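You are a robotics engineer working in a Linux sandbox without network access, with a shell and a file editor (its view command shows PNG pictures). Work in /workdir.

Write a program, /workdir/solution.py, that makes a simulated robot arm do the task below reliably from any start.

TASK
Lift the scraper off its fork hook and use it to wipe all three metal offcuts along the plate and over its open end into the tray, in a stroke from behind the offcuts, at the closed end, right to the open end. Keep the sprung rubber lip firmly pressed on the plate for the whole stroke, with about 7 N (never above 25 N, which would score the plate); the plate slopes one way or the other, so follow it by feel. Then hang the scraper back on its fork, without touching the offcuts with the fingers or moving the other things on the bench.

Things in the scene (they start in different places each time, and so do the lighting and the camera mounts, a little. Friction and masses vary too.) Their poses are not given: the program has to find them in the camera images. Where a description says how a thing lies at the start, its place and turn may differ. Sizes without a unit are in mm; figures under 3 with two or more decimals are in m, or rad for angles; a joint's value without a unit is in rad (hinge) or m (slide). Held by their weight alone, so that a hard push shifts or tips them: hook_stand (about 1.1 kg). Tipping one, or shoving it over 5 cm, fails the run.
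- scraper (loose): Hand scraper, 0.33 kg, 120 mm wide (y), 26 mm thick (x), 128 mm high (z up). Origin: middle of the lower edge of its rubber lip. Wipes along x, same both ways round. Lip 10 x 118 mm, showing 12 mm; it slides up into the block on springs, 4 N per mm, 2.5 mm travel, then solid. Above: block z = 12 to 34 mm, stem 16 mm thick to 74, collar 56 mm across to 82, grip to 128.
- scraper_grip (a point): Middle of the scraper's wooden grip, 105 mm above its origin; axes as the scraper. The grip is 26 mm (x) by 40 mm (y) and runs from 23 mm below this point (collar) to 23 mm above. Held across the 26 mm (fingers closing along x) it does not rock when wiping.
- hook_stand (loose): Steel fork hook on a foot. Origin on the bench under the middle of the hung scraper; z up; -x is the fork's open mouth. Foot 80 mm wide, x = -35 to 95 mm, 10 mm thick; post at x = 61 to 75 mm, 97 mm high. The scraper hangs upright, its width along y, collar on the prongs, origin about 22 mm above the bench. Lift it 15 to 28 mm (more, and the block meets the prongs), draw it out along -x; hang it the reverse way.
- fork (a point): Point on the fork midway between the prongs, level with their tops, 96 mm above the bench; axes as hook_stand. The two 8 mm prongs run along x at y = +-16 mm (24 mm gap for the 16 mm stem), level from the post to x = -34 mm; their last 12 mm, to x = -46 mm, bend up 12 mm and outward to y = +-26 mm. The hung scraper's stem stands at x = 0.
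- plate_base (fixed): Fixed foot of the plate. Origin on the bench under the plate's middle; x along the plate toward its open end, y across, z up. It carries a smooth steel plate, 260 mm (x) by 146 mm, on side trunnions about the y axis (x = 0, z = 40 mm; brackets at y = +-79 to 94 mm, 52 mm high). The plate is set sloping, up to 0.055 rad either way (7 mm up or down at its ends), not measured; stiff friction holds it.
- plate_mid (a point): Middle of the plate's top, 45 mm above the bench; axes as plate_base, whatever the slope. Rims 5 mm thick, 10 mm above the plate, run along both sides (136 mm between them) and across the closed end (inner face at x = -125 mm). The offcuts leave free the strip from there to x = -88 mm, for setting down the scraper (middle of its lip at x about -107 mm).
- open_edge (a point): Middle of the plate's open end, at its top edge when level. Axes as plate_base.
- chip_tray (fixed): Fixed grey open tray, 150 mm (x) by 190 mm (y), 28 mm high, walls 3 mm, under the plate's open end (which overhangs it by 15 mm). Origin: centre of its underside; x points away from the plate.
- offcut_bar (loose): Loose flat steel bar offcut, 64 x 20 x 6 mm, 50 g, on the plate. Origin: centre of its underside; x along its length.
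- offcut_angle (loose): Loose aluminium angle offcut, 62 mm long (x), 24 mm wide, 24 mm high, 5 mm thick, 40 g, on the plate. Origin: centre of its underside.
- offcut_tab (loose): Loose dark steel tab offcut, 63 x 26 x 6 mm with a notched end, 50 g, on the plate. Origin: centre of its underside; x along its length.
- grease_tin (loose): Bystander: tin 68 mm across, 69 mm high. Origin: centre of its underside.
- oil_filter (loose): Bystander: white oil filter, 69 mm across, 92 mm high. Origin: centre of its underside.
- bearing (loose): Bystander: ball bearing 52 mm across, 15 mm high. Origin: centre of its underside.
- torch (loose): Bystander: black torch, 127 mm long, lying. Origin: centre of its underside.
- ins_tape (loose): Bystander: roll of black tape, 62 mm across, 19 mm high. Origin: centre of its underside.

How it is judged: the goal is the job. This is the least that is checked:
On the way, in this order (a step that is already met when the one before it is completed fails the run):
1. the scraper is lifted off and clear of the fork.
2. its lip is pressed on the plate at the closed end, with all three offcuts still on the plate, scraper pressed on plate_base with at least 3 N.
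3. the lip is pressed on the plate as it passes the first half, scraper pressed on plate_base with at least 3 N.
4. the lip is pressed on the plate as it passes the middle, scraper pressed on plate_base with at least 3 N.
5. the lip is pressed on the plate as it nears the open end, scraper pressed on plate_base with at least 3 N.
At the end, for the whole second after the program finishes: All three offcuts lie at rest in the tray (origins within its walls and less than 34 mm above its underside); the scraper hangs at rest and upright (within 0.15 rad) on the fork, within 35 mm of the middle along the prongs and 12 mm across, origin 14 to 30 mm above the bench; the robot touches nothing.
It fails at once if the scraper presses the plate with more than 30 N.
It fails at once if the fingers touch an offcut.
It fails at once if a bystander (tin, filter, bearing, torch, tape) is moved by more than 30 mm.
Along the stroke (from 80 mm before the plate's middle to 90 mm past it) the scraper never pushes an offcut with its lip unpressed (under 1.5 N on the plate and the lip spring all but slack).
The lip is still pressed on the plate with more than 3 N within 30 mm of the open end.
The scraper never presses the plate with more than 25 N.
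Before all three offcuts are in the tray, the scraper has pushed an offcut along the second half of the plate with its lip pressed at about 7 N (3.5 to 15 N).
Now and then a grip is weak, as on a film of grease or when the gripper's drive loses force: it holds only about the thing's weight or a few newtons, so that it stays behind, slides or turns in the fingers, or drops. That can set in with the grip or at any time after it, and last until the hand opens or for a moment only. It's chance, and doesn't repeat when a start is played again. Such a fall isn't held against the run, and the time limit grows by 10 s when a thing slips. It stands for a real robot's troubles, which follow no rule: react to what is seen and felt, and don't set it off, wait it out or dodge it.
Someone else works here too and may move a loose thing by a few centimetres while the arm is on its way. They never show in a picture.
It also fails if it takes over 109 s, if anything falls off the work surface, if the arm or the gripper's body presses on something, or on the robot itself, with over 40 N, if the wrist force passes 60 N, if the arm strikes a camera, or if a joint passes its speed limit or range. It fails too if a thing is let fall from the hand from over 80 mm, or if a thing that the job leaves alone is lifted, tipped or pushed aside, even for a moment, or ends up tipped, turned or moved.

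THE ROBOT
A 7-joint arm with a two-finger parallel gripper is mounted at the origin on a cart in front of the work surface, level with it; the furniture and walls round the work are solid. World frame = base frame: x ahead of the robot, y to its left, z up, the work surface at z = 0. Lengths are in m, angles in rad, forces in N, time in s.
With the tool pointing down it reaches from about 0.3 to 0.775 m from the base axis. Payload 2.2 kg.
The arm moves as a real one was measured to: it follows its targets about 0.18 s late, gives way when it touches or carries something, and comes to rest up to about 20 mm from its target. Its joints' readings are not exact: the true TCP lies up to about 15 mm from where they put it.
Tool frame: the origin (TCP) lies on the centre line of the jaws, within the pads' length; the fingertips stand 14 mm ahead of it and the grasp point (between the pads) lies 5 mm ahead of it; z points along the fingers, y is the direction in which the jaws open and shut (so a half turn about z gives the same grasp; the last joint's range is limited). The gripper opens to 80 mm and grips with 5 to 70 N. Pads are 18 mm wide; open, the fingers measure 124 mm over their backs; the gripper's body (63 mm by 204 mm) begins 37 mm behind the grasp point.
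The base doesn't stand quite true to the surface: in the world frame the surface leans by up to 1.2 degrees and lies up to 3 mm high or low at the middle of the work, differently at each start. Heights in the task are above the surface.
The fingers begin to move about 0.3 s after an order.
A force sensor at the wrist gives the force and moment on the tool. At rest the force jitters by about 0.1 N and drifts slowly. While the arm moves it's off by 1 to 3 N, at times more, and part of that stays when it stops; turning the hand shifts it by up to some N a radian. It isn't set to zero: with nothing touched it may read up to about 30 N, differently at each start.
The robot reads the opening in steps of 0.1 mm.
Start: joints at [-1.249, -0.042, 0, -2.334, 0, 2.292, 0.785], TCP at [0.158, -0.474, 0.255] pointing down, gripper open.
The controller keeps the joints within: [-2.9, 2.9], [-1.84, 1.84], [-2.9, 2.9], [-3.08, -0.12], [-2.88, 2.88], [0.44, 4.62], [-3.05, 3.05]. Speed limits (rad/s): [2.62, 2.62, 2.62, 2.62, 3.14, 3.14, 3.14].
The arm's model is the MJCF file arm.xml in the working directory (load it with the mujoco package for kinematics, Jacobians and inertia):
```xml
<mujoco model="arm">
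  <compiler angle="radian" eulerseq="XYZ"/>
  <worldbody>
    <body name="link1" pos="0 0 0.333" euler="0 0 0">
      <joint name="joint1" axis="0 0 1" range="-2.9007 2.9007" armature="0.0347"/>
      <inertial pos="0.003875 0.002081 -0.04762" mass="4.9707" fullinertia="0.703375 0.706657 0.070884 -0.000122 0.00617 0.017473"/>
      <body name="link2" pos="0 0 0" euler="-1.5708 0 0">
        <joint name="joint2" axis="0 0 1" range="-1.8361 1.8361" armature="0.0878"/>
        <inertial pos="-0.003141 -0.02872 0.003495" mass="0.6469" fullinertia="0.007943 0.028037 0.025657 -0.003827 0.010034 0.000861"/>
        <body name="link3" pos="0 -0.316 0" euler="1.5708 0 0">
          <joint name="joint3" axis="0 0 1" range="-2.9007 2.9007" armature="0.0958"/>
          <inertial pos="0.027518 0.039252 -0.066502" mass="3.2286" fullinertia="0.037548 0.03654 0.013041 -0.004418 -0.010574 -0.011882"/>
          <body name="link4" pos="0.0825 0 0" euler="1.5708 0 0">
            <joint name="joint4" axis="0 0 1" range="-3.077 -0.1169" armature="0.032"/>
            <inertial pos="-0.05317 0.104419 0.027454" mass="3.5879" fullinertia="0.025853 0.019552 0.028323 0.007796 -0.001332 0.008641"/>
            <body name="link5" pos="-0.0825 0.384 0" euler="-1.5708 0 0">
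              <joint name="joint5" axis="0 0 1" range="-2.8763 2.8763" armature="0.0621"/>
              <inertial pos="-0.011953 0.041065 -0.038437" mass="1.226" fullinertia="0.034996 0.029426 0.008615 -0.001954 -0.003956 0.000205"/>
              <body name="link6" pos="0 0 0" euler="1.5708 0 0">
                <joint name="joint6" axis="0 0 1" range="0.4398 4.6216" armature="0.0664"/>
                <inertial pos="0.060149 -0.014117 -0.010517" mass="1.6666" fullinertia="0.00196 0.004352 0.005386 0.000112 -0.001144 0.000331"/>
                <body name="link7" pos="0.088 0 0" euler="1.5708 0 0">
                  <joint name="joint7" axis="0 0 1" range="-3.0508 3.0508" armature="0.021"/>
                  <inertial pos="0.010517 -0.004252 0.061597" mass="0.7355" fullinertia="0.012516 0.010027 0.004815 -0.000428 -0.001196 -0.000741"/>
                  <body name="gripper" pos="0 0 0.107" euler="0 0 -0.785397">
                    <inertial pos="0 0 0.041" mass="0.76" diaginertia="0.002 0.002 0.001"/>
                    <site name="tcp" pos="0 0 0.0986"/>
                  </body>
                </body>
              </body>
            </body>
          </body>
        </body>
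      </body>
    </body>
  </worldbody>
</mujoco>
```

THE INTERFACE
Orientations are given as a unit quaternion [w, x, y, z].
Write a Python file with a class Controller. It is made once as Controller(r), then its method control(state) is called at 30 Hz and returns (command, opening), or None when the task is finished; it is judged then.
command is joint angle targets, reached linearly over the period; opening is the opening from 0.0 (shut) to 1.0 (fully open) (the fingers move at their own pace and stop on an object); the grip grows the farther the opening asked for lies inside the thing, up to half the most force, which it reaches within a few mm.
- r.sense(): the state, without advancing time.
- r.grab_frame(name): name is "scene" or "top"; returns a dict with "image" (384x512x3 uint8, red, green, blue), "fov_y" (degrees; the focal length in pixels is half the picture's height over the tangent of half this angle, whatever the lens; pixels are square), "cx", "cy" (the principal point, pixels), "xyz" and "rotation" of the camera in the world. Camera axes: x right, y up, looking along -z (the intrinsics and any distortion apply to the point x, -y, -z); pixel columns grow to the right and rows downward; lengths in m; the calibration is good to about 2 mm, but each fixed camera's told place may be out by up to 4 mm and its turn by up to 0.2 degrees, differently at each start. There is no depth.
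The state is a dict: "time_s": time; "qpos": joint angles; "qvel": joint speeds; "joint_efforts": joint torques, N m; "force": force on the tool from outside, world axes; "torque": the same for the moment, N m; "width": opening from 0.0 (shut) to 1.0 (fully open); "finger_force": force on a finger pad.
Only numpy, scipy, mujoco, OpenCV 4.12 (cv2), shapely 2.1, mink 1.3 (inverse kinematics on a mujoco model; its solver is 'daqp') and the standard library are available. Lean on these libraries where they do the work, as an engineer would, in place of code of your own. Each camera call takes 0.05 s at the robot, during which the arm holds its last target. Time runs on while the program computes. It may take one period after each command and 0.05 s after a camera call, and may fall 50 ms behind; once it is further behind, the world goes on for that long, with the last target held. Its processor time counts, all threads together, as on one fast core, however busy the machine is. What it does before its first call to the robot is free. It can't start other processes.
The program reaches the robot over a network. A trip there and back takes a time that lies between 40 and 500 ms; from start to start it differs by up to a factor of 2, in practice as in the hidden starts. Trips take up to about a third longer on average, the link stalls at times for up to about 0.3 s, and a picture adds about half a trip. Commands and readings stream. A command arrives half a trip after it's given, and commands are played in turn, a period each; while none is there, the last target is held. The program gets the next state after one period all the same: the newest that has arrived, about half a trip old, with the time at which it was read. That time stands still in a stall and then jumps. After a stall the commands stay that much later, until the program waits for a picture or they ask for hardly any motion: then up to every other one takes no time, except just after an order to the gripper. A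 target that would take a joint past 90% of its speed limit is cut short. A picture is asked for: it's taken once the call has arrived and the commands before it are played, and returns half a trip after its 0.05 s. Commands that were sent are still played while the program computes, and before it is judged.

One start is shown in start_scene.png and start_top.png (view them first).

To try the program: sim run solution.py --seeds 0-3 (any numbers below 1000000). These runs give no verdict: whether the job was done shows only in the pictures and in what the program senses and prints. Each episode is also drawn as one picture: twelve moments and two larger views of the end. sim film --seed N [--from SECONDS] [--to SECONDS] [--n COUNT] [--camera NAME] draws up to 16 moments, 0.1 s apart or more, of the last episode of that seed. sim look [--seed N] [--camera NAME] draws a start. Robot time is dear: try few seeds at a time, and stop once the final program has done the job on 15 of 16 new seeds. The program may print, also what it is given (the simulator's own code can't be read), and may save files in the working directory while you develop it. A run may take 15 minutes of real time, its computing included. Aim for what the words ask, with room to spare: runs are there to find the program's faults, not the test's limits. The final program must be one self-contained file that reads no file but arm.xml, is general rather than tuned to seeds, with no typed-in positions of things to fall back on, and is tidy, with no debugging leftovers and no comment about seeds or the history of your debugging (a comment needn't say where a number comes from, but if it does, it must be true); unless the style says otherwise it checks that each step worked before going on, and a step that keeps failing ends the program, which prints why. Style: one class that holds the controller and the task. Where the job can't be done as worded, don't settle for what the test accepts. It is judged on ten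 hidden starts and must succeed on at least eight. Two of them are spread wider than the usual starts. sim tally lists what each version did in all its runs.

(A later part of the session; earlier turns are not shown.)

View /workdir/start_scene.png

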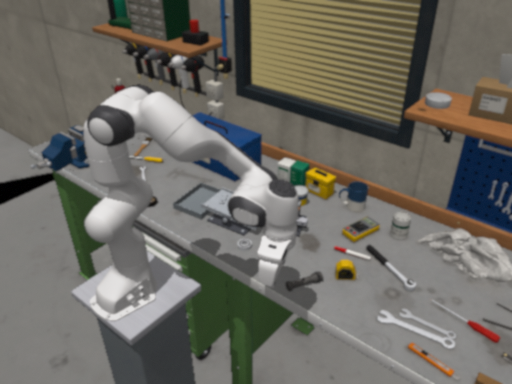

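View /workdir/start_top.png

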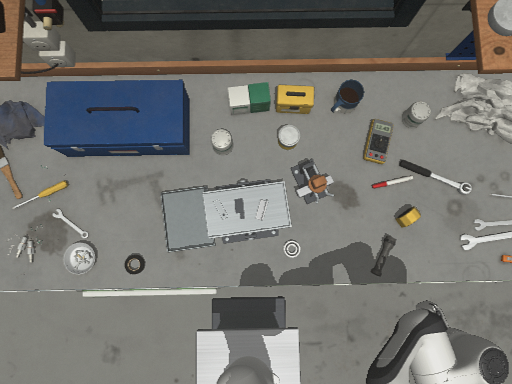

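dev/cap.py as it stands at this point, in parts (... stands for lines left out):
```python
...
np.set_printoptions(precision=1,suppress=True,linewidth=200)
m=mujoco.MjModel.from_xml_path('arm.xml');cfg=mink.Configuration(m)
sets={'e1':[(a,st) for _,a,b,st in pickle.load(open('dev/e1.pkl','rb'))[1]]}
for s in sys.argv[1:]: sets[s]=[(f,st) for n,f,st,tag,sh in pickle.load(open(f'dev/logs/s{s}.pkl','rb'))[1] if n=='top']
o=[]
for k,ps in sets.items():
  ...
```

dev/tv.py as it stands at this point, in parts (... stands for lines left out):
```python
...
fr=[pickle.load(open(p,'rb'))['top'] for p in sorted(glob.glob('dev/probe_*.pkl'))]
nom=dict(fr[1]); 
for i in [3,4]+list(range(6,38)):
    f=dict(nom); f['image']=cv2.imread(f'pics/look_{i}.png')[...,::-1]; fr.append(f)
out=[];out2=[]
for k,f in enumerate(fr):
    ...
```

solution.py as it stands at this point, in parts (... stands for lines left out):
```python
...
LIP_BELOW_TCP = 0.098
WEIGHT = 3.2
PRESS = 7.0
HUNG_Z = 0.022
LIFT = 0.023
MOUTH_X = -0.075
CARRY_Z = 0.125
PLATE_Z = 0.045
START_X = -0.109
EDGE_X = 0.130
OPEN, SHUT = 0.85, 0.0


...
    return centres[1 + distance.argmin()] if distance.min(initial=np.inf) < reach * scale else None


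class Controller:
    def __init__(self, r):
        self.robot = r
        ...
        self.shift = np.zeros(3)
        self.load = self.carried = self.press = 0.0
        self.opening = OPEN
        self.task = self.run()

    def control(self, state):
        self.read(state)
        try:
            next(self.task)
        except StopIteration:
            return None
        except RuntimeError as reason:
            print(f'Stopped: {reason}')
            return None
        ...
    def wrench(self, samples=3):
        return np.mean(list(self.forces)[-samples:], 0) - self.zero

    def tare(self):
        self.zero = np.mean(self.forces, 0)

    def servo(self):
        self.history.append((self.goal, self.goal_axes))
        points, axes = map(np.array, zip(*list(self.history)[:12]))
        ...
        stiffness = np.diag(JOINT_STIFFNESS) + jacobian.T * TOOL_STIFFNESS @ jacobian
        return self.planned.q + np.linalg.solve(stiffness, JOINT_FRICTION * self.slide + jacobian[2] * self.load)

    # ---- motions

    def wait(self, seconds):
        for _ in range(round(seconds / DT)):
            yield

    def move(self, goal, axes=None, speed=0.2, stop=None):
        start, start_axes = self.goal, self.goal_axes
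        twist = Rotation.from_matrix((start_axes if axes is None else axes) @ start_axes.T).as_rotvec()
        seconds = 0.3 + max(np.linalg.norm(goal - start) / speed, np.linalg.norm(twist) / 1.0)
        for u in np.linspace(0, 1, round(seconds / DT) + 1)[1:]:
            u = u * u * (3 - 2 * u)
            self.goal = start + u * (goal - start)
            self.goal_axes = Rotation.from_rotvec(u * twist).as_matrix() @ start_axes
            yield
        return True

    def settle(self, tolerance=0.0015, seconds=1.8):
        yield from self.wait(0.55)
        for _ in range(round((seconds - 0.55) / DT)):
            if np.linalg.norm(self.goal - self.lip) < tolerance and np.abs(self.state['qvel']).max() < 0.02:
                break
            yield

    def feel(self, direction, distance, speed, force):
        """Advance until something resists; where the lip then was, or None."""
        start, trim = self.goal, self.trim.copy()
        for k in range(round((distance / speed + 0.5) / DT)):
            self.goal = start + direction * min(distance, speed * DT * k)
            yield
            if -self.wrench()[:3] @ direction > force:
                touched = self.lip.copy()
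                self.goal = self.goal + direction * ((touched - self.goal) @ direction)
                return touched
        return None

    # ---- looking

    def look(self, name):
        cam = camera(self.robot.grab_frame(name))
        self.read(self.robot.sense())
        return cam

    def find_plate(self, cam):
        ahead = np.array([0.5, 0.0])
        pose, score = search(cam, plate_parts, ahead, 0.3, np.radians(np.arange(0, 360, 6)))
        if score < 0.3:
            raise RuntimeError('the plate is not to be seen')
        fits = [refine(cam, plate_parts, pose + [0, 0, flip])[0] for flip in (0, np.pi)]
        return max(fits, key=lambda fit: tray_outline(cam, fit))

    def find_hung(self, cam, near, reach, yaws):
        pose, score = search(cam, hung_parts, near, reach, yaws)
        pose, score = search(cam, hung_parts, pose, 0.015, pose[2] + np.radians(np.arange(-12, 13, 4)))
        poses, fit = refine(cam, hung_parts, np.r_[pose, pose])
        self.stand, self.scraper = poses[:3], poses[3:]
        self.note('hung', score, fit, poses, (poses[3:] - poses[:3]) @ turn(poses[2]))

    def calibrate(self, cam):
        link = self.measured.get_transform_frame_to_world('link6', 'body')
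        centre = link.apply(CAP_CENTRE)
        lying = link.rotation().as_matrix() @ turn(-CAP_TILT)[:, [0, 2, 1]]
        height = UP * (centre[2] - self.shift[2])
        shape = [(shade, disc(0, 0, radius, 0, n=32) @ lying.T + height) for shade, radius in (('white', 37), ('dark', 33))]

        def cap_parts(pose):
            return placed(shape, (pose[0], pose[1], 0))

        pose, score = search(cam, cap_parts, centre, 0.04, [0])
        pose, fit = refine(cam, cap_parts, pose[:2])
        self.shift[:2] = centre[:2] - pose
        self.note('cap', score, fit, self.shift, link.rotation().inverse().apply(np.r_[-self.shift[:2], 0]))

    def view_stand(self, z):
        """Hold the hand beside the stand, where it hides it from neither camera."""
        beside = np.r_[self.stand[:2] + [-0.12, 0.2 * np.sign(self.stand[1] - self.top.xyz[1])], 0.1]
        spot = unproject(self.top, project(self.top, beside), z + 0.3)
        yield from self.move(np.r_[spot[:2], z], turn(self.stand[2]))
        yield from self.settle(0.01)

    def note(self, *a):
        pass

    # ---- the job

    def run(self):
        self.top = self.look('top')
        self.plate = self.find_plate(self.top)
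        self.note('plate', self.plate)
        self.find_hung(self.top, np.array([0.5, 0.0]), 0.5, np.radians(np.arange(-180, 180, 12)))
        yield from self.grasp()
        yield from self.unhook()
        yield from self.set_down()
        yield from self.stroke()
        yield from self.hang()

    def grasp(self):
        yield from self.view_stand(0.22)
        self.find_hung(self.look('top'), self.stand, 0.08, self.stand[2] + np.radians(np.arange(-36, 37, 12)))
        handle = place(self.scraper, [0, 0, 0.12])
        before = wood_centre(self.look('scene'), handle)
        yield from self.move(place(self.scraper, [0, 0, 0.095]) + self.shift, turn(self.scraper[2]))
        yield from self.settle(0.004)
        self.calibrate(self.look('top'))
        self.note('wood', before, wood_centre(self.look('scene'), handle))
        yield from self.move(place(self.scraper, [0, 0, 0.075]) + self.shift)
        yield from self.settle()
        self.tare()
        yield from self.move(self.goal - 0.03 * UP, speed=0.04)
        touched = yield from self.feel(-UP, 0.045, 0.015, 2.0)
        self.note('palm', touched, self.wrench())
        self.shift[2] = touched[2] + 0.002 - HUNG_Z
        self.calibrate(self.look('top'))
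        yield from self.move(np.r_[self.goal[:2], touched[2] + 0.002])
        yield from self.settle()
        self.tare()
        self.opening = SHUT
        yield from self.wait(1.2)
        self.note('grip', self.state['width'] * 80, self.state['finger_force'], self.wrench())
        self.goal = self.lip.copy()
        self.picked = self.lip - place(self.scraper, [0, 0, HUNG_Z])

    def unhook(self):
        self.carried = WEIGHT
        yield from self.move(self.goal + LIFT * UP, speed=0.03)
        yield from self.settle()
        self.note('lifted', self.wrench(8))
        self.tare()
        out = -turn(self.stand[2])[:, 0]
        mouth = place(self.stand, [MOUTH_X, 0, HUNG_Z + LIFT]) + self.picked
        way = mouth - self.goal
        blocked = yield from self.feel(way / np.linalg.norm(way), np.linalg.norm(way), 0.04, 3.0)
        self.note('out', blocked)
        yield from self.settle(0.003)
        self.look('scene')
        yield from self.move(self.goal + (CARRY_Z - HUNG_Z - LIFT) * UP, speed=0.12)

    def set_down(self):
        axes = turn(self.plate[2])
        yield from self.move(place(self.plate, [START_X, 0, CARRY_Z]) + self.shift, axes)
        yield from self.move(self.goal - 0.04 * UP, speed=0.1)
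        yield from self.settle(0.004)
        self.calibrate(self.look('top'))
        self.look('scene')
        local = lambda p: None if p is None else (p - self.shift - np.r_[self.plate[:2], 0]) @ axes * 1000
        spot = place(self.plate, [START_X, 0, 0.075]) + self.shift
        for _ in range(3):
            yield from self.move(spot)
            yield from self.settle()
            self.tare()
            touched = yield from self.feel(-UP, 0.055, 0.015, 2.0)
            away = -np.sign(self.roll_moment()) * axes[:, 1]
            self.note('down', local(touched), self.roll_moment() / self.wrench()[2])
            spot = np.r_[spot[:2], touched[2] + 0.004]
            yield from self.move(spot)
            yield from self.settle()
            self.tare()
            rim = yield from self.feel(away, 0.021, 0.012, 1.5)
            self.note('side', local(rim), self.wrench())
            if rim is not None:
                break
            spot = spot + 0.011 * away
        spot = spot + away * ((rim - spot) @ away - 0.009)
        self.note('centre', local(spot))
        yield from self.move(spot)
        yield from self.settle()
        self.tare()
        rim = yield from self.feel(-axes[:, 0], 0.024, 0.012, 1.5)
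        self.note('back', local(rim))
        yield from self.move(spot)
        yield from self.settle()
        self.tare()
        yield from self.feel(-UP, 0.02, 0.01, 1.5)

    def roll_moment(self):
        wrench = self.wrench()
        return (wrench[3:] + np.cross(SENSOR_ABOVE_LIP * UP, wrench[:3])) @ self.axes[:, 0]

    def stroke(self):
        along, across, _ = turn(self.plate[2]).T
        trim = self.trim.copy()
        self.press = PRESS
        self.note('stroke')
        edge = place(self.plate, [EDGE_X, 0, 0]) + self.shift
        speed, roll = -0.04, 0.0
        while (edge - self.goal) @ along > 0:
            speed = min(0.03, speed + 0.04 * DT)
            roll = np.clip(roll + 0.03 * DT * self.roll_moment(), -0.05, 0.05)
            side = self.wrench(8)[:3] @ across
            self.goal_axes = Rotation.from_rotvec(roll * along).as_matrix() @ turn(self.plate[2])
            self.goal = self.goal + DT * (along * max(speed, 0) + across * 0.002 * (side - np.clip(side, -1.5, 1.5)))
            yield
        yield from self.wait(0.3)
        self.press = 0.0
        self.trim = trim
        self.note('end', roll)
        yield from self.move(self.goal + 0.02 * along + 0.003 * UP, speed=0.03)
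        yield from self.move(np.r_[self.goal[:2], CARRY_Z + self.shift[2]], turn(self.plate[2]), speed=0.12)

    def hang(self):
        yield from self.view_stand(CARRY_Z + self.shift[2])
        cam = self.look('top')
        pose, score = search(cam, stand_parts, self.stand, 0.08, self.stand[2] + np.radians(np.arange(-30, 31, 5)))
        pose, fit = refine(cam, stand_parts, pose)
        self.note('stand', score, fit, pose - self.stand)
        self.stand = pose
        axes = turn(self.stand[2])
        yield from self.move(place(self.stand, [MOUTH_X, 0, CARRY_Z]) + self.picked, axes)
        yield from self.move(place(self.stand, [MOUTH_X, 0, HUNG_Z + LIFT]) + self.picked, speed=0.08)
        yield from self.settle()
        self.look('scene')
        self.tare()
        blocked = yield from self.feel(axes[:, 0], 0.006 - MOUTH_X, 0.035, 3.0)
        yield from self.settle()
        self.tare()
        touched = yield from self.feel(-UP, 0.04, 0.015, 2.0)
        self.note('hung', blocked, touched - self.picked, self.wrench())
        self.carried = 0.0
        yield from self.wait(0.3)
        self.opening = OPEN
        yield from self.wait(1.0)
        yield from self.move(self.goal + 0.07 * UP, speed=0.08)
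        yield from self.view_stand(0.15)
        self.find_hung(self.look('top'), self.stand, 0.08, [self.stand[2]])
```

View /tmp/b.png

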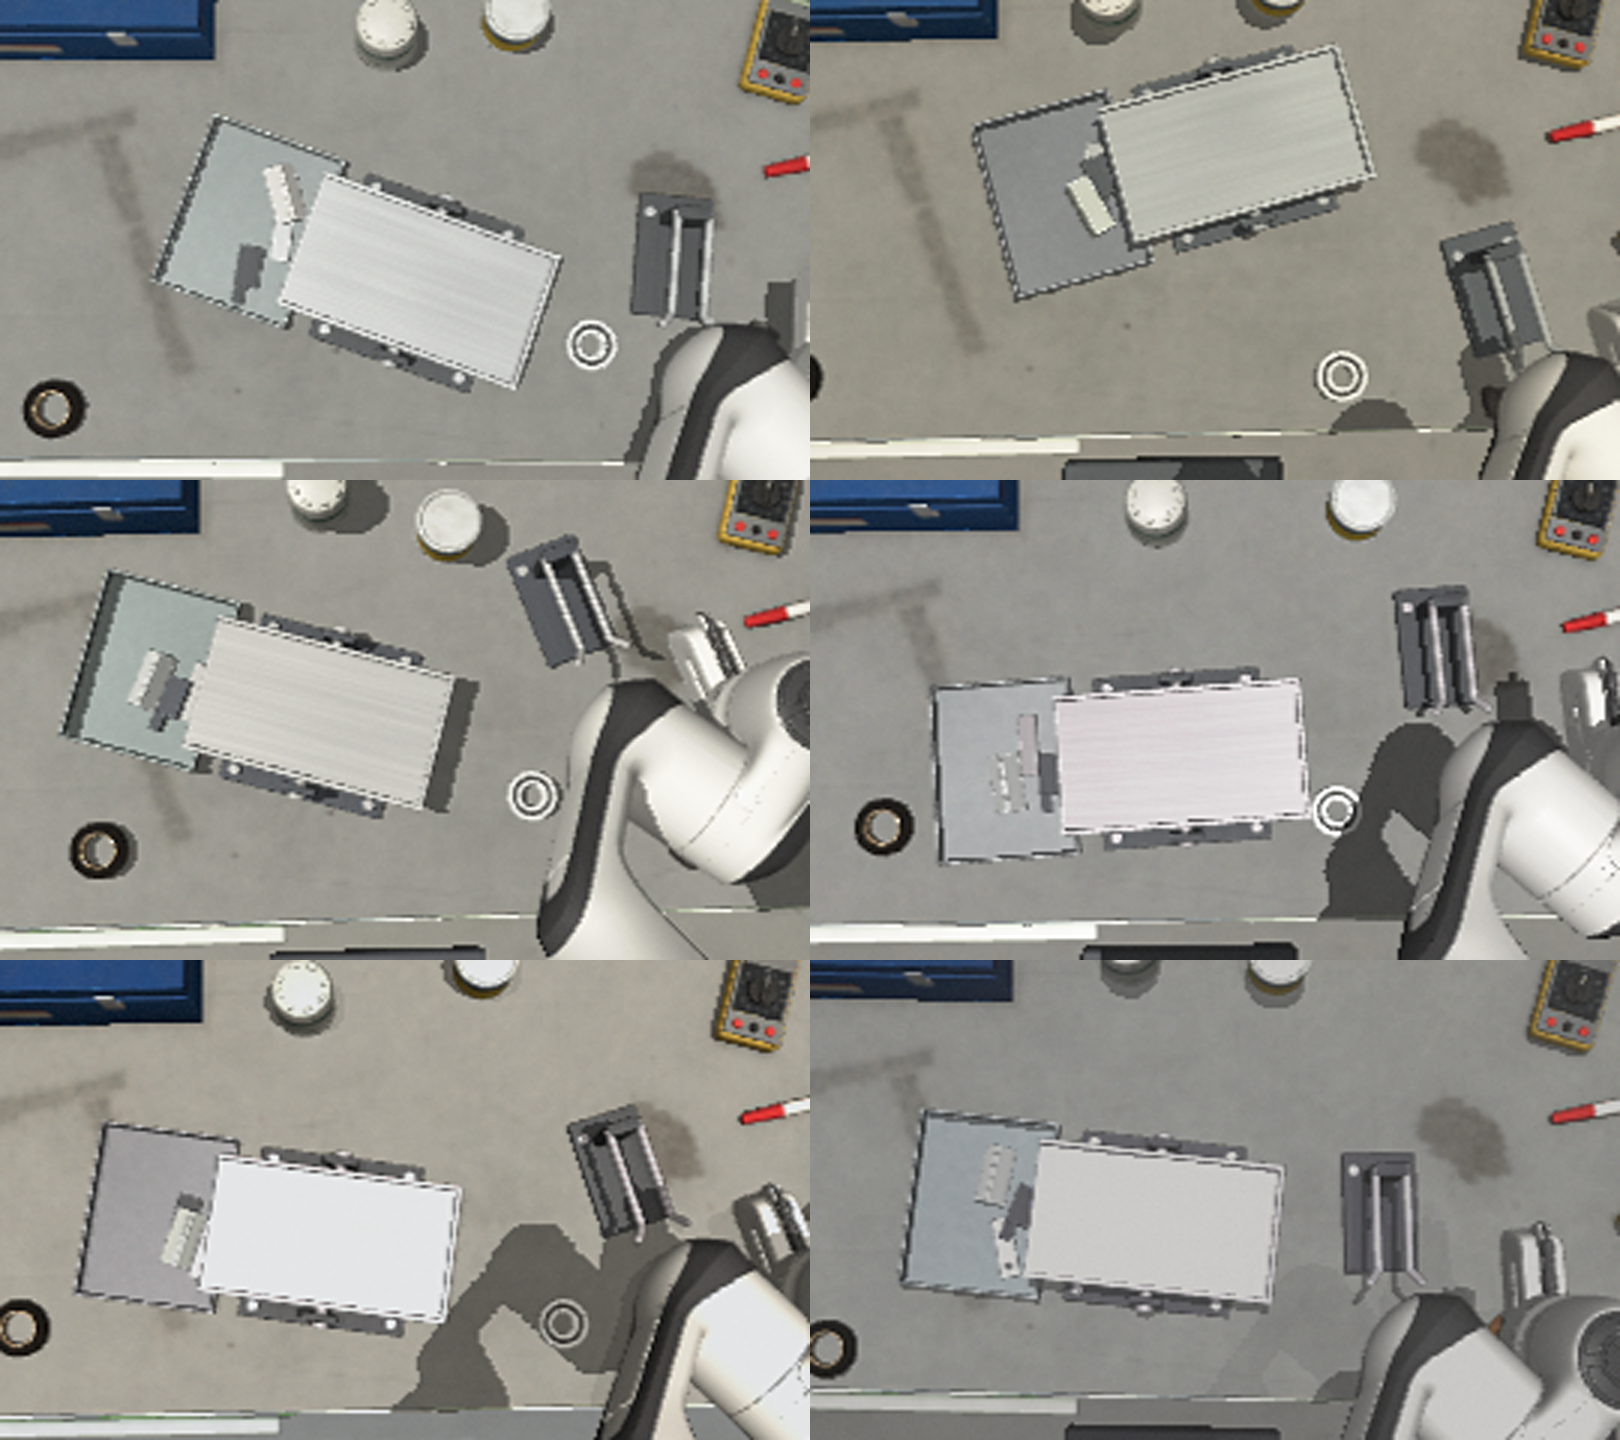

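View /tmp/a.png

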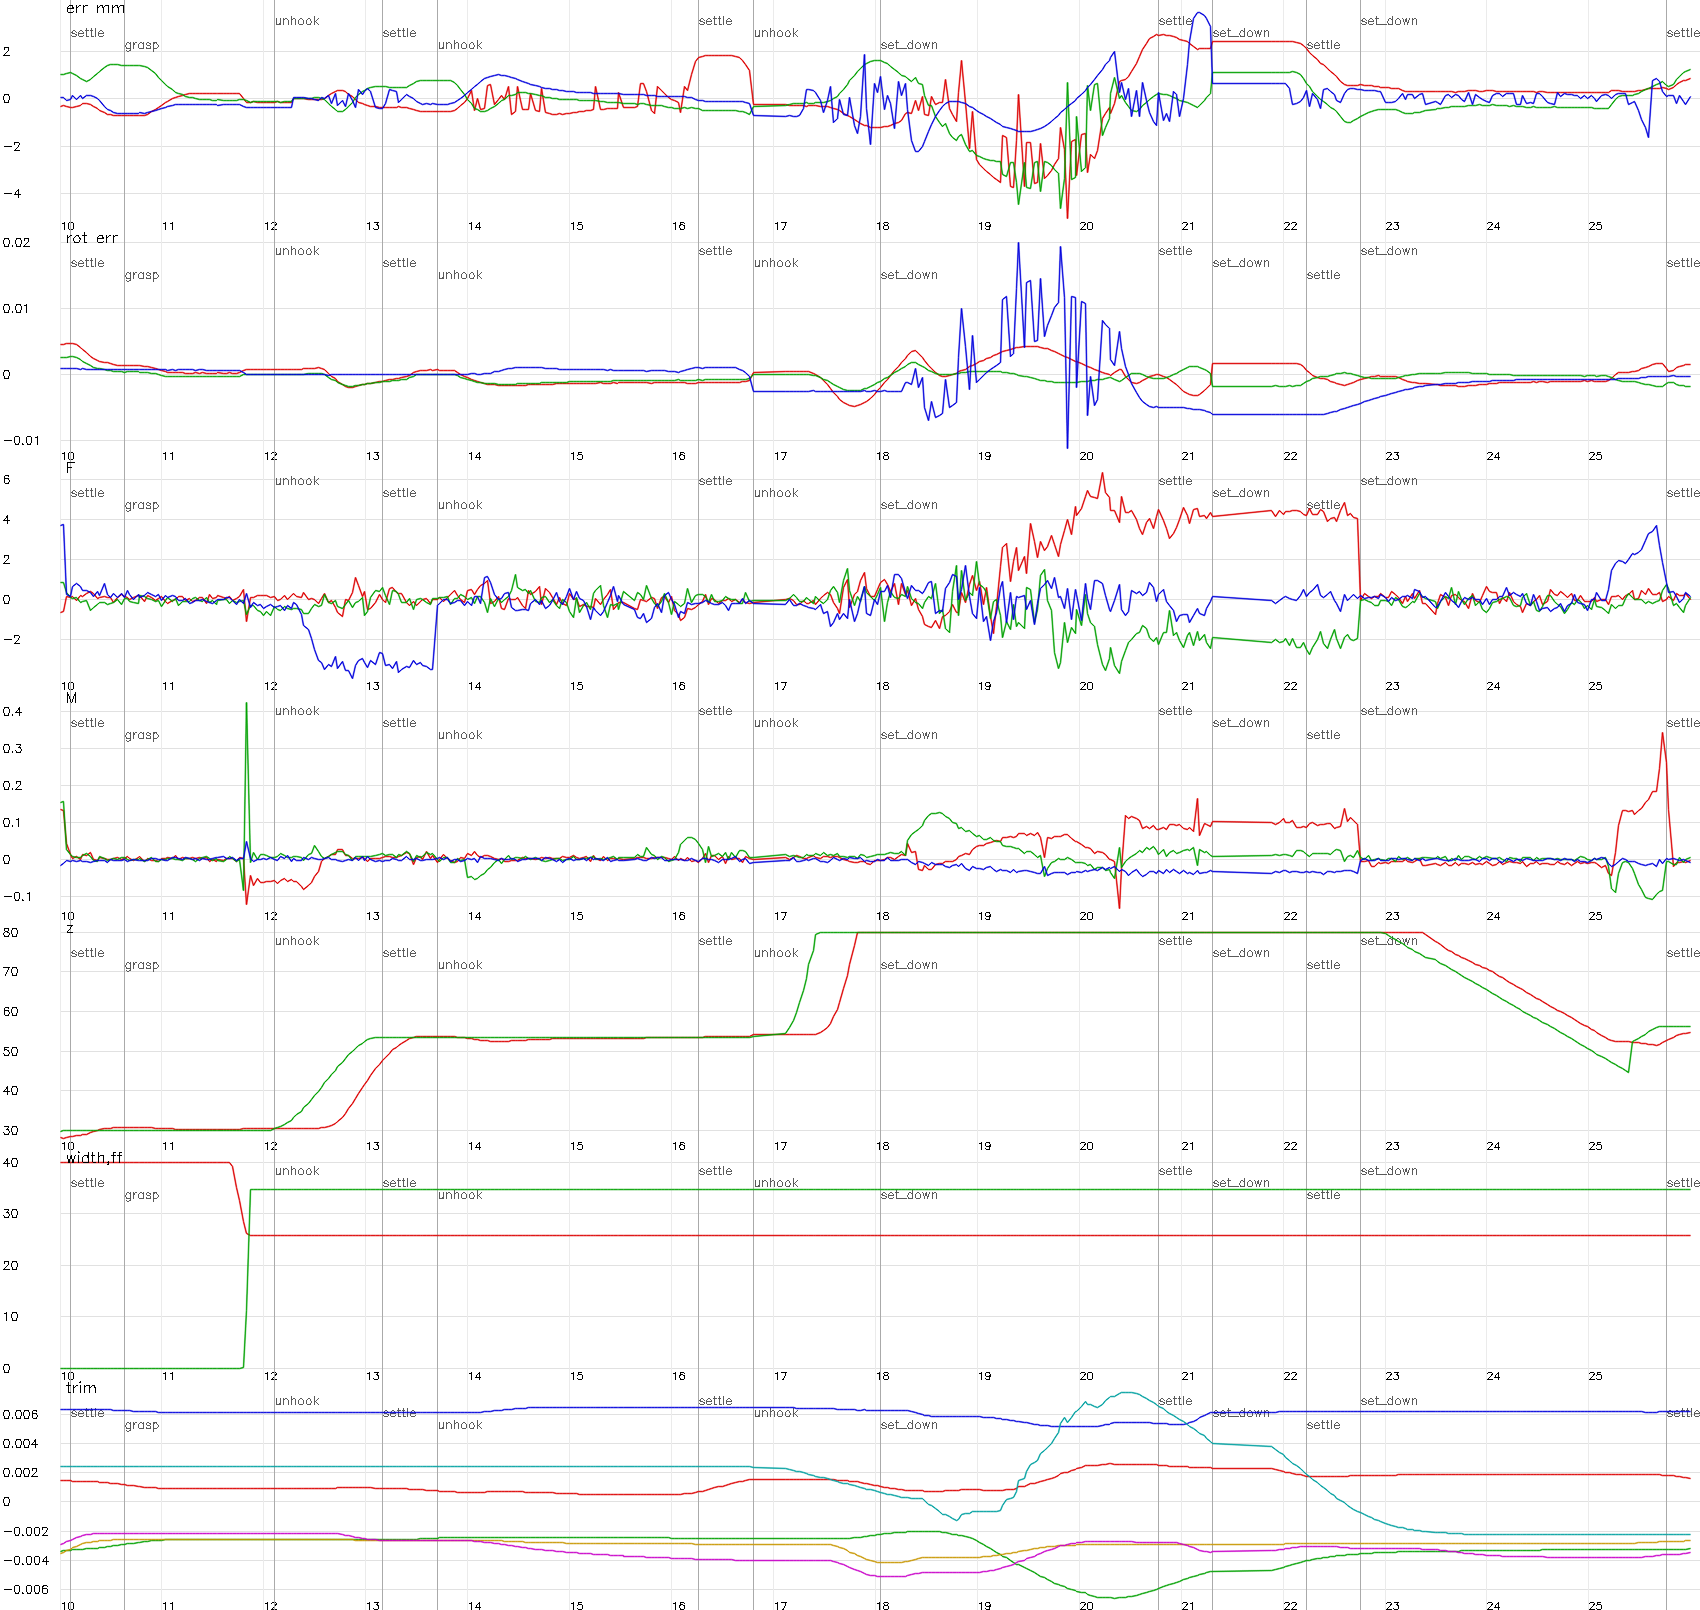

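```bash
cd /workdir; python - <<'E'
s=open('solution.py').read()
a=s.index("class Controller:")
head=s[:a]
head=head.replace("START_X = -0.109\nEDGE_X = 0.130\nOPEN, SHUT = 0.85, 0.0","""START_X = -0.111
STROKE_LENGTH = 0.253
SIDE_PLAY = 0.009
GRIP_WIDTH = 0.026 / 0.080
OPEN, AJAR, SHUT = 0.85, 0.43, 0.0
LAST_STROKE_BY = 65.0""")
head+='''def find_plate(cam):
    below = unproject(cam, cam.centre, 0.0)
    pose, score = search(cam, plate_parts, below, 0.4, np.radians(np.arange(0, 360, 6)))
    if score < 0.3:
        raise RuntimeError('the plate is not to be seen')
    fits = [refine(cam, plate_parts, pose + [0, 0, flip])[0] for flip in (0, np.pi)]
    return max(fits, key=lambda fit: tray_outline(cam, fit))


def find_hung(cam, near, reach, yaws):
    """Poses of the stand and of the scraper hanging on it; None unless they are seen so."""
    fits = []
    pose, _ = search(cam, hung_parts, near, reach, yaws)
    for flip in (0, np.pi) if np.ptp(yaws) > np.pi else (0,):
        start, _ = search(cam, hung_parts, pose, 0.015, pose[2] + flip + np.radians(np.arange(-12, 13, 4)))
        fits.append(refine(cam, hung_parts, np.r_[start, start]))
    poses, fit = max(fits, key=lambda found: found[1])
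    if fit < 0.35 or wood_centre(cam, place(poses[3:], [0, 0, 0.115]), 0.01) is None:
        return None
    return poses[:3], poses[3:]


def marks_on_plate(cam, plate):
    """Area in mm2 of the small dark marks inside the rims: offcuts and their outlines."""
    x, y = np.meshgrid(np.arange(-0.112, 0.123, 0.002), np.arange(-0.056, 0.057, 0.002))
    pixels = project(cam, place(plate, np.stack([x, y, np.full_like(x, PLATE_Z)], -1))).astype(np.float32)
    grey = np.log1p(cv2.remap(cam.image.mean(2), pixels, None, cv2.INTER_LINEAR))
    hollows = cv2.morphologyEx(grey, cv2.MORPH_BLACKHAT, np.ones((19, 19)))
    return 4 * np.count_nonzero(hollows[2:-2, 2:-2] > 0.15)


'''
body=s[a:]
b=body.index("    # ---- motions")
core=body[:b]
core=core.replace("""        try:
            next(self.task)
""","""        try:
            if self.carried and self.opening == SHUT and state['width'] < GRIP_WIDTH / 2:
                self.carried = self.press = 0.0
                self.task.throw(LookupError('the scraper has left the fingers'))
            else:
                next(self.task)
""").replace("except RuntimeError as reason","except (RuntimeError, LookupError) as reason")
core+='''    # ---- motions

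    def wait(self, seconds):
        for _ in range(round(seconds / DT)):
            yield

    def move(self, goal, axes=None, speed=0.2):
        start, start_axes = self.goal, self.goal_axes
        twist = Rotation.from_matrix((start_axes if axes is None else axes) @ start_axes.T).as_rotvec()
        seconds = 0.3 + max(np.linalg.norm(goal - start) / speed, np.linalg.norm(twist) / 1.0)
        for u in np.linspace(0, 1, round(seconds / DT) + 1)[1:]:
            u = u * u * (3 - 2 * u)
            self.goal = start + u * (goal - start)
            self.goal_axes = Rotation.from_rotvec(u * twist).as_matrix() @ start_axes
            yield

    def rise(self, z):
        yield from self.move(np.r_[self.goal[:2], z + self.shift[2]], speed=0.11)

    def settle(self, tolerance=0.0015):
        """Wait for the arm to arrive, then zero the force reading."""
        yield from self.wait(0.6)
        for _ in range(36):
            if np.linalg.norm(self.goal - self.lip) < tolerance and np.abs(self.state['qvel']).max() < 0.02:
                break
            yield
        self.zero = np.mean(self.forces, 0)

    def feel(self, way, speed, force=2.0, yield_along=np.zeros(3)):
        """Advance along a vector until something resists: where the lip then was, or None."""
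        length = np.linalg.norm(way)
        direction, gone = way / length, 0.0
        for _ in range(round((length / speed + 0.5) / DT)):
            step = min(speed * DT, length - gone)
            gone += step
            self.goal = self.goal + direction * step + self.give_way(yield_along, 0.8, 0.006)
            yield
            if -self.wrench()[:3] @ direction > force:
                self.goal = self.goal + direction * ((self.lip - self.goal) @ direction)
                return self.lip.copy()
        return None

    def give_way(self, axis, slack, rate):
        """One period's step away from a sideways force above slack newtons."""
        side = self.wrench(5)[:3] @ axis
        return axis * DT * rate * (side - np.clip(side, -slack, slack))

    def roll_moment(self, axis):
        """Moment about a level axis through the middle of the lip."""
        wrench = self.wrench()
        return (wrench[3:] + np.cross(SENSOR_ABOVE_LIP * UP, wrench[:3])) @ axis

    def facing(self, pose):
        """Yaw in line with a thing, or half a turn from it, that keeps the last joint in its range."""
        least = np.arctan2(pose[1], pose[0]) - 0.45
        return least + (pose[2] - least) % np.pi

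    # ---- looking

    def look(self, name):
        cam = camera(self.robot.grab_frame(name))
        self.read(self.robot.sense())
        return cam

    def calibrate(self):
        """Find the wrist's cap from above, and so how far the joint readings are out here."""
        cam = self.look('top')
        link = self.measured.get_transform_frame_to_world('link6', 'body')
        centre = link.apply(CAP_CENTRE)
        lying = link.rotation().as_matrix() @ turn(-CAP_TILT)[:, [0, 2, 1]]
        shape = [(shade, disc(0, 0, radius, 0, n=32) @ lying.T + UP * (centre[2] - self.shift[2]))
                 for shade, radius in (('white', 37), ('dark', 33))]

        def cap_parts(pose):
            return placed(shape, (pose[0], pose[1], 0))

        seen, fit = refine(cam, cap_parts, search(cam, cap_parts, centre, 0.03, [0])[0][:2])
        if fit > 0.2 and np.linalg.norm(centre[:2] - seen) < 0.025:
            self.shift[:2] = centre[:2] - seen
        self.note('cap', fit, centre[:2] - seen)

    def view_stand(self, z):
        """Take the hand beside the stand, where it hides neither it nor the plate, and look from above."""
        beside = np.r_[self.stand[:2] + [-0.125, 0.2 * np.sign(self.stand[1] - self.plate[1])], 0.1]
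        spot = unproject(self.top, project(self.top, beside), z + 0.3)
        yield from self.move(np.r_[spot[:2], z + self.shift[2]], turn(self.stand[2] + self.half_turn))
        yield from self.wait(0.3)
        return self.look('top')

    def see_hung(self, cam):
        found = find_hung(cam, self.stand, 0.08, self.stand[2] + np.radians(np.arange(-36, 37, 12)))
        if found:
            self.stand, self.scraper = found
            self.note('hung', self.stand, (self.scraper - self.stand) @ turn(self.stand[2]))
        return bool(found)

    def note(self, *a):
        pass

    # ---- the job: a step returns None when it has worked, or else why not

    def persist(self, step, tries):
        for _ in range(tries):
            trouble = yield from step()
            if trouble is None:
                return
            print(f"{self.state['time_s']:.0f} s: {trouble}")
        raise RuntimeError(f'{trouble}, after {tries} tries')

    def run(self):
        self.top = self.look('top')
        self.plate = find_plate(self.top)
        found = find_hung(self.top, self.plate, 0.55, np.radians(np.arange(0, 360, 12)))
        if not found:
            raise RuntimeError('the scraper is not to be seen on its fork')
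        self.stand, self.scraper = found
        self.half_turn = self.facing(self.stand) - self.stand[2]
        self.wiped = False
        self.note('plate', self.plate)
        yield from self.persist(self.whole_job, 3)
        print('The plate is clear and the scraper hangs on its fork.')

    def whole_job(self):
        try:
            yield from self.persist(self.fetch, 4)
            if not self.wiped:
                yield from self.persist(self.wipe, 2)
            yield from self.persist(self.hang, 3)
        except LookupError as loss:
            print(f"{self.state['time_s']:.0f} s: {loss}")
            self.opening = OPEN
            yield from self.rise(0.15)
        if not self.see_hung((yield from self.view_stand(0.15))):
            raise RuntimeError('the scraper is not back on its fork')
        x, y, _ = (self.scraper - self.stand) @ turn(self.stand[2])
        if abs(x) > 0.025 or abs(y) > 0.009:
            return 'the scraper hangs out of place'
        return None if self.wiped else 'the plate is not wiped yet'

    def fetch(self):
        """Grasp the scraper, lift it off the fork and draw it out."""
        if not self.see_hung((yield from self.view_stand(0.22))):
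            return 'the scraper is not to be seen on its fork'
        handle = place(self.scraper, [0, 0, 0.12])
        before = wood_centre(self.look('scene'), handle, 0.03)
        yield from self.move(place(self.scraper, [0, 0, 0.095]) + self.shift, turn(self.scraper[2] + self.half_turn))
        yield from self.wait(0.3)
        self.calibrate()
        yield from self.move(place(self.scraper, [0, 0, 0.085]) + self.shift)
        after = wood_centre(self.look('scene'), handle, 0.03)
        self.note('wood', before, after)
        if before is not None and (after is None or np.linalg.norm(after - before) > 1.6):
            return 'the scraper has been moved'

        # Down until the palm meets the top of the grip, which gives the true height.
        yield from self.settle(0.003)
        touched = yield from self.feel(-0.085 * UP, 0.025)
        self.note('palm', touched)
        if touched is None or touched[2] > HUNG_Z + 0.02:
            yield from self.rise(CARRY_Z)
            return 'the hand did not come down over the grip'
        self.shift[2] = touched[2] + PALM_GAP - HUNG_Z
        self.calibrate()
        yield from self.move(place(self.scraper, [0, 0, HUNG_Z]) + self.shift)
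        yield from self.settle()
        if not (yield from self.close()):
            yield from self.let_go()
            return 'the fingers have no firm hold of the grip'
        self.goal = self.lip.copy()
        self.picked = self.lip - place(self.scraper, [0, 0, HUNG_Z])

        self.carried = WEIGHT
        if not (yield from self.lift(LIFT)):
            yield from self.let_go()
            return 'the scraper stayed behind on the fork'
        inside = self.goal
        way = place(self.stand, [MOUTH_X, 0, HUNG_Z + LIFT]) + self.picked - inside
        if (yield from self.feel(way, 0.04, 2.5, turn(self.stand[2])[:, 1])) is not None:
            yield from self.move(inside, speed=0.04)
            yield from self.settle()
            yield from self.feel(-0.04 * UP, 0.015)
            yield from self.let_go()
            return 'the scraper caught on the way out'
        yield from self.rise(CARRY_Z)
        return None

    def firm(self):
        return abs(self.state['width'] - GRIP_WIDTH) < 0.025 and self.state['finger_force'] > 20

    def close(self):
        self.opening = SHUT
        yield from self.wait(0.5)
        for _ in range(30):
            yield
            if self.firm():
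                break
        yield from self.wait(0.2)
        return self.firm()

    def let_go(self):
        self.carried = 0.0
        self.opening = OPEN
        yield from self.wait(0.5)
        for _ in range(30):
            if self.state['width'] > OPEN - 0.1:
                break
            yield
        yield from self.move(self.goal + 0.07 * UP, speed=0.08)

    def lift(self, height):
        """Lift a little too far and come back: a scraper that stayed behind is met on the way down."""
        yield from self.move(self.goal + (height + 0.004) * UP, speed=0.03)
        yield from self.settle(0.003)
        met = yield from self.feel(-0.004 * UP, 0.015, 1.5)
        self.note('lift', self.wrench(), self.state['finger_force'])
        return met is None and self.firm()

    def regrip(self):
        """Stand the scraper on the plate under the palm, open the fingers a little and close them anew."""
        print(f"{self.state['time_s']:.0f} s: the grip has slipped; taking a new one")
        self.opening = AJAR
        yield from self.wait(1.0)
        yield from self.settle(0.003)
        yield from self.feel(-0.045 * UP, 0.02, 1.5)
        yield from self.move(self.goal + PALM_GAP * UP)
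        yield from self.settle()
        yield from self.close()
        self.zero[2] -= WEIGHT

    def wipe(self):
        """One stroke, from setting down to the look at the plate afterwards."""
        if self.state['time_s'] > LAST_STROKE_BY and self.strokes:
            return 'there is no time for another stroke'
        self.strokes += 1
        yield from self.move(place(self.plate, [START_X, 0, CARRY_Z]) + self.shift, turn(self.facing(self.plate)))
        yield from self.rise(0.085)
        yield from self.wait(0.3)
        self.calibrate()
        self.spot = place(self.plate, [START_X, 0, 0.08]) + self.shift
        self.misses = 0
        yield from self.persist(self.set_down, 4)
        yield from self.stroke()
        yield from self.persist(self.lift_off, 3)
        self.seen = yield from self.view_stand(CARRY_Z)
        marks = marks_on_plate(self.seen, self.plate)
        self.note('marks', marks)
        self.wiped = marks < 30
        return None if self.wiped else 'something still lies on the plate'

    def set_down(self):
        """Put the lip on the free strip, found by feel from a side rim and the closed end."""
        along, across, _ = turn(self.plate[2]).T
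        local = lambda p: None if p is None else (p - self.shift - np.r_[self.plate[:2], 0]) @ turn(self.plate[2]) * 1000
        yield from self.move(self.spot)
        yield from self.settle(0.002)
        landed = yield from self.feel((self.shift[2] + PLATE_Z - 0.025 - self.spot[2]) * UP, 0.018)
        if landed is None:
            raise RuntimeError('the plate is not where it was seen')
        away = across * (-1 if self.roll_moment(along) > 0 else 1)
        self.note('down', local(landed), self.roll_moment(along) / self.wrench()[2])
        self.spot = np.r_[self.spot[:2], landed[2] + 0.004]
        yield from self.move(self.spot)
        yield from self.settle()
        rim = yield from self.feel(away * (2 * SIDE_PLAY + 0.006), 0.015, 1.5)
        if rim is None:
            self.misses += 1
            self.spot = self.spot + 0.01 * away + 0.005 * UP
            if self.misses == 2:
                yield from self.move(self.spot - 0.005 * away)
                yield from self.settle()
                yield from self.feel(-0.04 * UP, 0.018)
                yield from self.regrip()
                yield from self.rise(0.08)
                self.spot = self.goal
            return 'the lip came down on a rim'
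        self.spot = self.spot + away * ((rim - self.spot) @ away - SIDE_PLAY)
        yield from self.move(self.spot)
        yield from self.settle()
        back = yield from self.feel(-0.032 * along, 0.015, 1.5)
        self.note('centre', local(self.spot), 'back', local(back))
        if back is None:
            self.spot = self.spot + 0.005 * UP
            return 'the closed end was not felt'
        self.spot = self.spot + along * ((back - self.spot) @ along + 0.014)
        self.edge = back + STROKE_LENGTH * along
        yield from self.move(self.spot)
        yield from self.settle()
        again = yield from self.feel(-0.02 * UP, 0.012, 1.5)
        self.note('again', local(again))
        if again is None:
            self.spot = self.goal
            return 'the lip did not come back to the plate'
        if again[2] > min(landed[2] + 0.0025, self.shift[2] + PLATE_Z + 0.012) and not self.regripped or not self.firm():
            self.regripped = True
            yield from self.regrip()
            self.spot = self.goal + 0.008 * UP
            return 'the scraper slid in the fingers'
        return None

    def stroke(self):
        """Press, then wipe to the open end; height and roll follow the plate by feel."""
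        along, across, _ = turn(self.plate[2]).T
        level, trim = self.goal_axes, self.trim.copy()
        self.press = PRESS
        speed = roll = 0.0
        deadline = self.state['time_s'] + 25
        while (self.edge - self.lip) @ along > 0.002:
            if self.state['time_s'] > deadline:
                raise RuntimeError('the stroke does not reach the open end')
            force = self.wrench(5)[:3]
            if self.state['finger_force'] < 20 or not self.firm():
                self.press, self.trim, self.goal, speed = 0.0, trim.copy(), self.lip + 0.001 * UP, 0.0
                zero = self.zero.copy()
                yield from self.wait(0.5)
                yield from self.regrip()
                self.zero, self.press = zero, PRESS
                continue
            left = max((self.edge - self.goal) @ along, 0.0)
            wanted = min(0.03, 0.003 + 1.2 * left) if force[2] > 0.65 * PRESS and -force @ along < 18 else 0.0
            speed += np.clip(wanted - speed, -0.15 * DT, 0.04 * DT)
            roll = np.clip(roll + 0.03 * DT * self.roll_moment(along), -0.06, 0.06)
            self.goal_axes = Rotation.from_rotvec(roll * along).as_matrix() @ level
            self.goal = self.goal + along * min(speed * DT, left) + self.give_way(across, 1.5, 0.002)
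            yield
        self.note('end', roll, self.wrench())
        self.press, self.trim = 0.0, trim
        self.goal = np.r_[self.goal[:2], self.lip[2]]

    def lift_off(self):
        if (yield from self.lift(0.006)):
            yield from self.rise(CARRY_Z)
            return None
        yield from self.feel(-0.015 * UP, 0.015, 1.5)
        yield from self.regrip()
        return 'the scraper stayed behind on the plate'

    def hang(self):
        """Slide the stem into the fork, lower the collar onto the prongs and let go."""
        cam, self.seen = self.seen or (yield from self.view_stand(CARRY_Z)), None
        pose, _ = search(cam, stand_parts, self.stand, 0.08, self.stand[2] + np.radians(np.arange(-36, 37, 6)))
        pose, fit = refine(cam, stand_parts, pose)
        self.note('stand', fit, pose - self.stand)
        if fit < 0.3:
            return 'the stand is not to be seen'
        self.stand = pose
        inward, across, _ = turn(pose[2]).T
        mouth = place(pose, [MOUTH_X, 0, HUNG_Z + LIFT]) + self.picked
        yield from self.move(np.r_[mouth[:2], self.goal[2]], turn(pose[2] + self.half_turn))
        yield from self.move(mouth + 0.03 * UP, speed=0.1)
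        yield from self.settle(0.003)
        low = yield from self.feel(-0.03 * UP, 0.03, 2.5)
        if low is not None:
            yield from self.move(self.goal + 0.004 * UP)
            yield from self.settle()
        outside = self.goal
        if (yield from self.feel((HUNG_X - MOUTH_X) * inward, 0.03, 2.5, across)) is not None:
            push = self.wrench()[:3]
            self.note('blocked', push @ turn(pose[2]), (self.lip - mouth) @ turn(pose[2]))
            if abs(push @ across) > 1.0:
                self.picked += 0.006 * np.sign(push @ across) * across
            else:
                self.picked += 0.011 * UP
            yield from self.move(outside, speed=0.05)
            yield from self.rise(CARRY_Z + 0.01)
            return 'the scraper caught on the way into the fork'
        inside = self.goal
        yield from self.settle()
        rest = yield from self.feel(-(LIFT + 0.01) * UP, 0.018)
        self.note('rest', None if rest is None else (rest - mouth) @ turn(pose[2]), self.roll_moment(inward) / self.wrench()[2])
        if rest is None:
            yield from self.move(inside, speed=0.04)
            yield from self.move(outside, speed=0.05)
            yield from self.rise(CARRY_Z)
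            return 'the collar did not meet the prongs'
        yield from self.let_go()
        return None
'''
core=core.replace("""
    def tare(self):
        self.zero = np.mean(self.forces, 0)
""","").replace("        self.task = self.run()","        self.strokes, self.regripped, self.seen = 0, False, None\n        self.task = self.run()")
head=head.replace("HUNG_Z = 0.022","PALM_GAP = 0.002\nHUNG_X, HUNG_Z = 0.008, 0.022")
open('solution.py','w').write(head+core)
E
cat > dev/tv.py <<'E'
import sys,glob,pickle,time; sys.path.insert(0,'.')
from solution import *
import multiprocessing as mp
cv2.setNumThreads(1);np.set_printoptions(precision=3,suppress=True,linewidth=200)
fr=[pickle.load(open(f'dev/logs/s{s}.pkl','rb'))[1][0][1] for s in range(7)]
for i in range(9,38):
    f=dict(fr[6]); f['image']=cv2.imread(f'pics/look_{i}.png')[...,::-1]; fr.append(f)
def job(k):
    cam=camera(fr[k]);t=time.time();p=find_plate(cam);t1=time.time()
    pose,_=search(cam,hung_parts,p,.55,np.radians(np.arange(0,360,12)));fits=[]
    for flip in (0,np.pi):
        start,sc=search(cam,hung_parts,pose,0.015,pose[2]+flip+np.radians(np.arange(-12,13,4)));r=refine(cam,hung_parts,np.r_[start,start]);fits.append((round(float(np.cos(start[2]))),round(sc,2),round(float(r[1]),2)))
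    h=find_hung(cam,p,.55,np.radians(np.arange(0,360,12)))
    return k,p[:2],round(p[2]%6.283,2),round(float(tray_outline(cam,p)),1),round(float(tray_outline(cam,p+[0,0,np.pi])),1),fits,h and h[0],marks_on_plate(cam,p),round(t1-t,1)
for r in mp.Pool(4).map(job,range(len(fr))): print(*r)
for s in (0,1,2,3,5,6):
    L,P,D=pickle.load(open(f'dev/logs/s{s}.pkl','rb'));print(marks_on_plate(camera([p for p in P if p[0]=='top'][-2][1]),D['plate']))
E
OMP_NUM_THREADS=1 python dev/tv.py
```

```text
0 [ 0.473 -0.041] 1.23 25.0 9.7 [(1, 0.9, 0.83), (-1, 0.81, 0.64)] [ 0.472 -0.311 -0.086] 2312 1.6
1 [ 0.583 -0.069] 1.83 25.0 7.7 [(1, 0.79, 0.65), (-1, 0.65, 0.38)] [ 0.398 -0.351  0.279] 2784 1.3
2 [0.506 0.053] 1.28 25.0 6.7 [(1, 0.85, 0.77), (-1, 0.74, 0.46)] [ 0.596 -0.224  0.34 ] 3404 1.3
3 [ 0.455 -0.002] 1.63 25.0 11.4 [(1, 0.92, 0.73), (-1, 0.8, 0.56)] [ 0.542 -0.281  0.07 ] 2300 2.1
4 [0.542 0.04 ] 1.28 25.0 6.5 [(-1, 0.75, 0.52), (1, 0.78, 0.73)] [ 0.476 -0.346  6.291] 2292 1.3
5 [0.464 0.037] 1.42 25.0 9.9 [(1, 0.85, 0.68), (-1, 0.72, 0.48)] [ 0.507 -0.287  0.304] 2156 1.3
6 [0.469 0.014] 1.5 25.0 15.8 [(1, 0.92, 0.82), (-1, 0.81, 0.45)] [ 0.458 -0.231  0.042] 2172 1.4
7 [0.517 0.031] 1.42 25.0 13.8 [(1, 0.87, 0.5), (-1, 0.79, 0.45)] [ 0.48  -0.266  0.08 ] 2660 1.3
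8 [0.55  0.103] 1.72 25.0 5.3 [(1, 0.91, 0.76), (-1, 0.79, 0.44)] [ 0.559 -0.263  6.084] 2420 1.3
9 [0.445 0.054] 1.79 25.0 12.0 [(1, 0.85, 0.75), (-1, 0.79, 0.5)] [ 0.498 -0.229  0.35 ] 2388 2.0
10 [0.52 0.11] 1.38 25.0 9.5 [(1, 0.9, 0.68), (-1, 0.82, 0.49)] [ 0.519 -0.203 -0.086] 2232 1.3
11 [ 0.434 -0.07 ] 1.27 25.0 13.6 [(1, 0.88, 0.75), (-1, 0.76, 0.38)] [ 0.467 -0.321  6.095] 3720 1.3
12 [0.496 0.073] 1.35 25.0 5.3 [(1, 0.85, 0.73), (-1, 0.82, 0.49)] [ 0.621 -0.172  0.354] 2232 1.3
13 [0.469 0.123] 1.45 25.0 5.1 [(1, 0.91, 0.75), (-1, 0.82, 0.55)] [ 0.573 -0.214  0.444] 2464 1.3
14 [0.499 0.041] 1.87 25.0 9.4 [(1, 0.83, 0.63), (-1, 0.68, 0.31)] [ 0.651 -0.229  5.953] 2580 1.3
15 [0.484 0.108] 1.29 25.0 9.2 [(1, 0.9, 0.68), (-1, 0.81, 0.45)] [ 0.515 -0.204  0.268] 2612 1.3
16 [ 0.451 -0.057] 1.5 25.0 13.8 [(1, 0.87, 0.73), (-1, 0.77, 0.44)] [ 0.507 -0.293 -0.061] 2520 1.3
17 [ 0.487 -0.117] 1.53 25.0 15.7 [(1, 0.87, 0.67), (-1, 0.75, 0.46)] [ 0.439 -0.367 -0.021] 2552 1.2
18 [0.48  0.081] 1.31 25.0 6.9 [(1, 0.94, 0.8), (-1, 0.77, 0.54)] [ 0.666 -0.257  6.026] 2636 1.4
19 [0.453 0.06 ] 1.8 25.0 11.9 [(1, 0.91, 0.7), (-1, 0.83, 0.48)] [ 0.46  -0.2    6.111] 2100 1.4
20 [0.505 0.022] 1.63 18.4 12.4 [(1, 0.74, 0.51), (-1, 0.63, 0.34)] [ 0.445 -0.238  0.158] 4296 1.4
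21 [0.451 0.117] 1.29 25.0 6.1 [(1, 0.81, 0.58), (-1, 0.73, 0.44)] [ 0.464 -0.245 -0.004] 2580 1.3
22 [ 0.419 -0.073] 1.69 25.0 11.9 [(1, 0.91, 0.8), (-1, 0.79, 0.52)] [ 0.504 -0.326 -0.047] 2288 1.3
23 [0.469 0.038] 1.3 25.0 13.4 [(1, 0.83, 0.74), (-1, 0.76, 0.42)] [ 0.461 -0.247  5.897] 4980 1.3
24 [0.445 0.058] 1.61 25.0 9.4 [(1, 0.87, 0.74), (-1, 0.74, 0.46)] [ 0.525 -0.261  0.205] 2392 1.3
25 [0.513 0.03 ] 1.49 25.0 13.9 [(1, 0.86, 0.74), (-1, 0.74, 0.51)] [ 0.568 -0.216  0.114] 3596 1.3
26 [0.505 0.096] 1.75 25.0 5.0 [(1, 0.91, 0.79), (-1, 0.8, 0.49)] [ 0.579 -0.276  6.045] 2472 1.3
27 [0.549 0.113] 1.46 25.0 5.1 [(1, 0.86, 0.67), (-1, 0.72, 0.47)] [ 0.527 -0.281  0.098] 2712 1.3
28 [0.529 0.088] 1.3 25.0 6.5 [(1, 0.86, 0.66), (-1, 0.73, 0.51)] [ 0.45  -0.294  0.256] 2448 1.3
29 [0.417 0.025] 1.43 25.0 4.6 [(1, 0.92, 0.73), (-1, 0.8, 0.49)] [ 0.637 -0.25   0.417] 2136 1.3
30 [0.504 0.068] 1.65 25.0 6.5 [(1, 0.84, 0.71), (-1, 0.7, 0.43)] [ 0.622 -0.272  5.994] 3424 1.3
31 [ 0.568 -0.019] 1.58 25.0 11.3 [(1, 0.77, 0.64), (-1, 0.67, 0.44)] [ 0.579 -0.313  0.093] 2416 1.3
32 [0.497 0.141] 1.48 25.0 4.7 [(1, 0.92, 0.61), (-1, 0.8, 0.47)] [ 0.556 -0.225  0.42 ] 2732 1.3
33 [0.473 0.041] 1.44 25.0 13.2 [(1, 0.85, 0.69), (-1, 0.74, 0.43)] [ 0.527 -0.266 -0.037] 2936 1.4
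34 [0.535 0.057] 1.73 25.0 8.7 [(1, 0.88, 0.77), (-1, 0.76, 0.56)] [ 0.597 -0.257  0.236] 2356 1.9
35 [0.526 0.066] 1.9 25.0 10.3 [(1, 0.91, 0.83), (-1, 0.82, 0.54)] [ 0.538 -0.214  6.116] 2616 1.3
0
0
0
0
0
0
```

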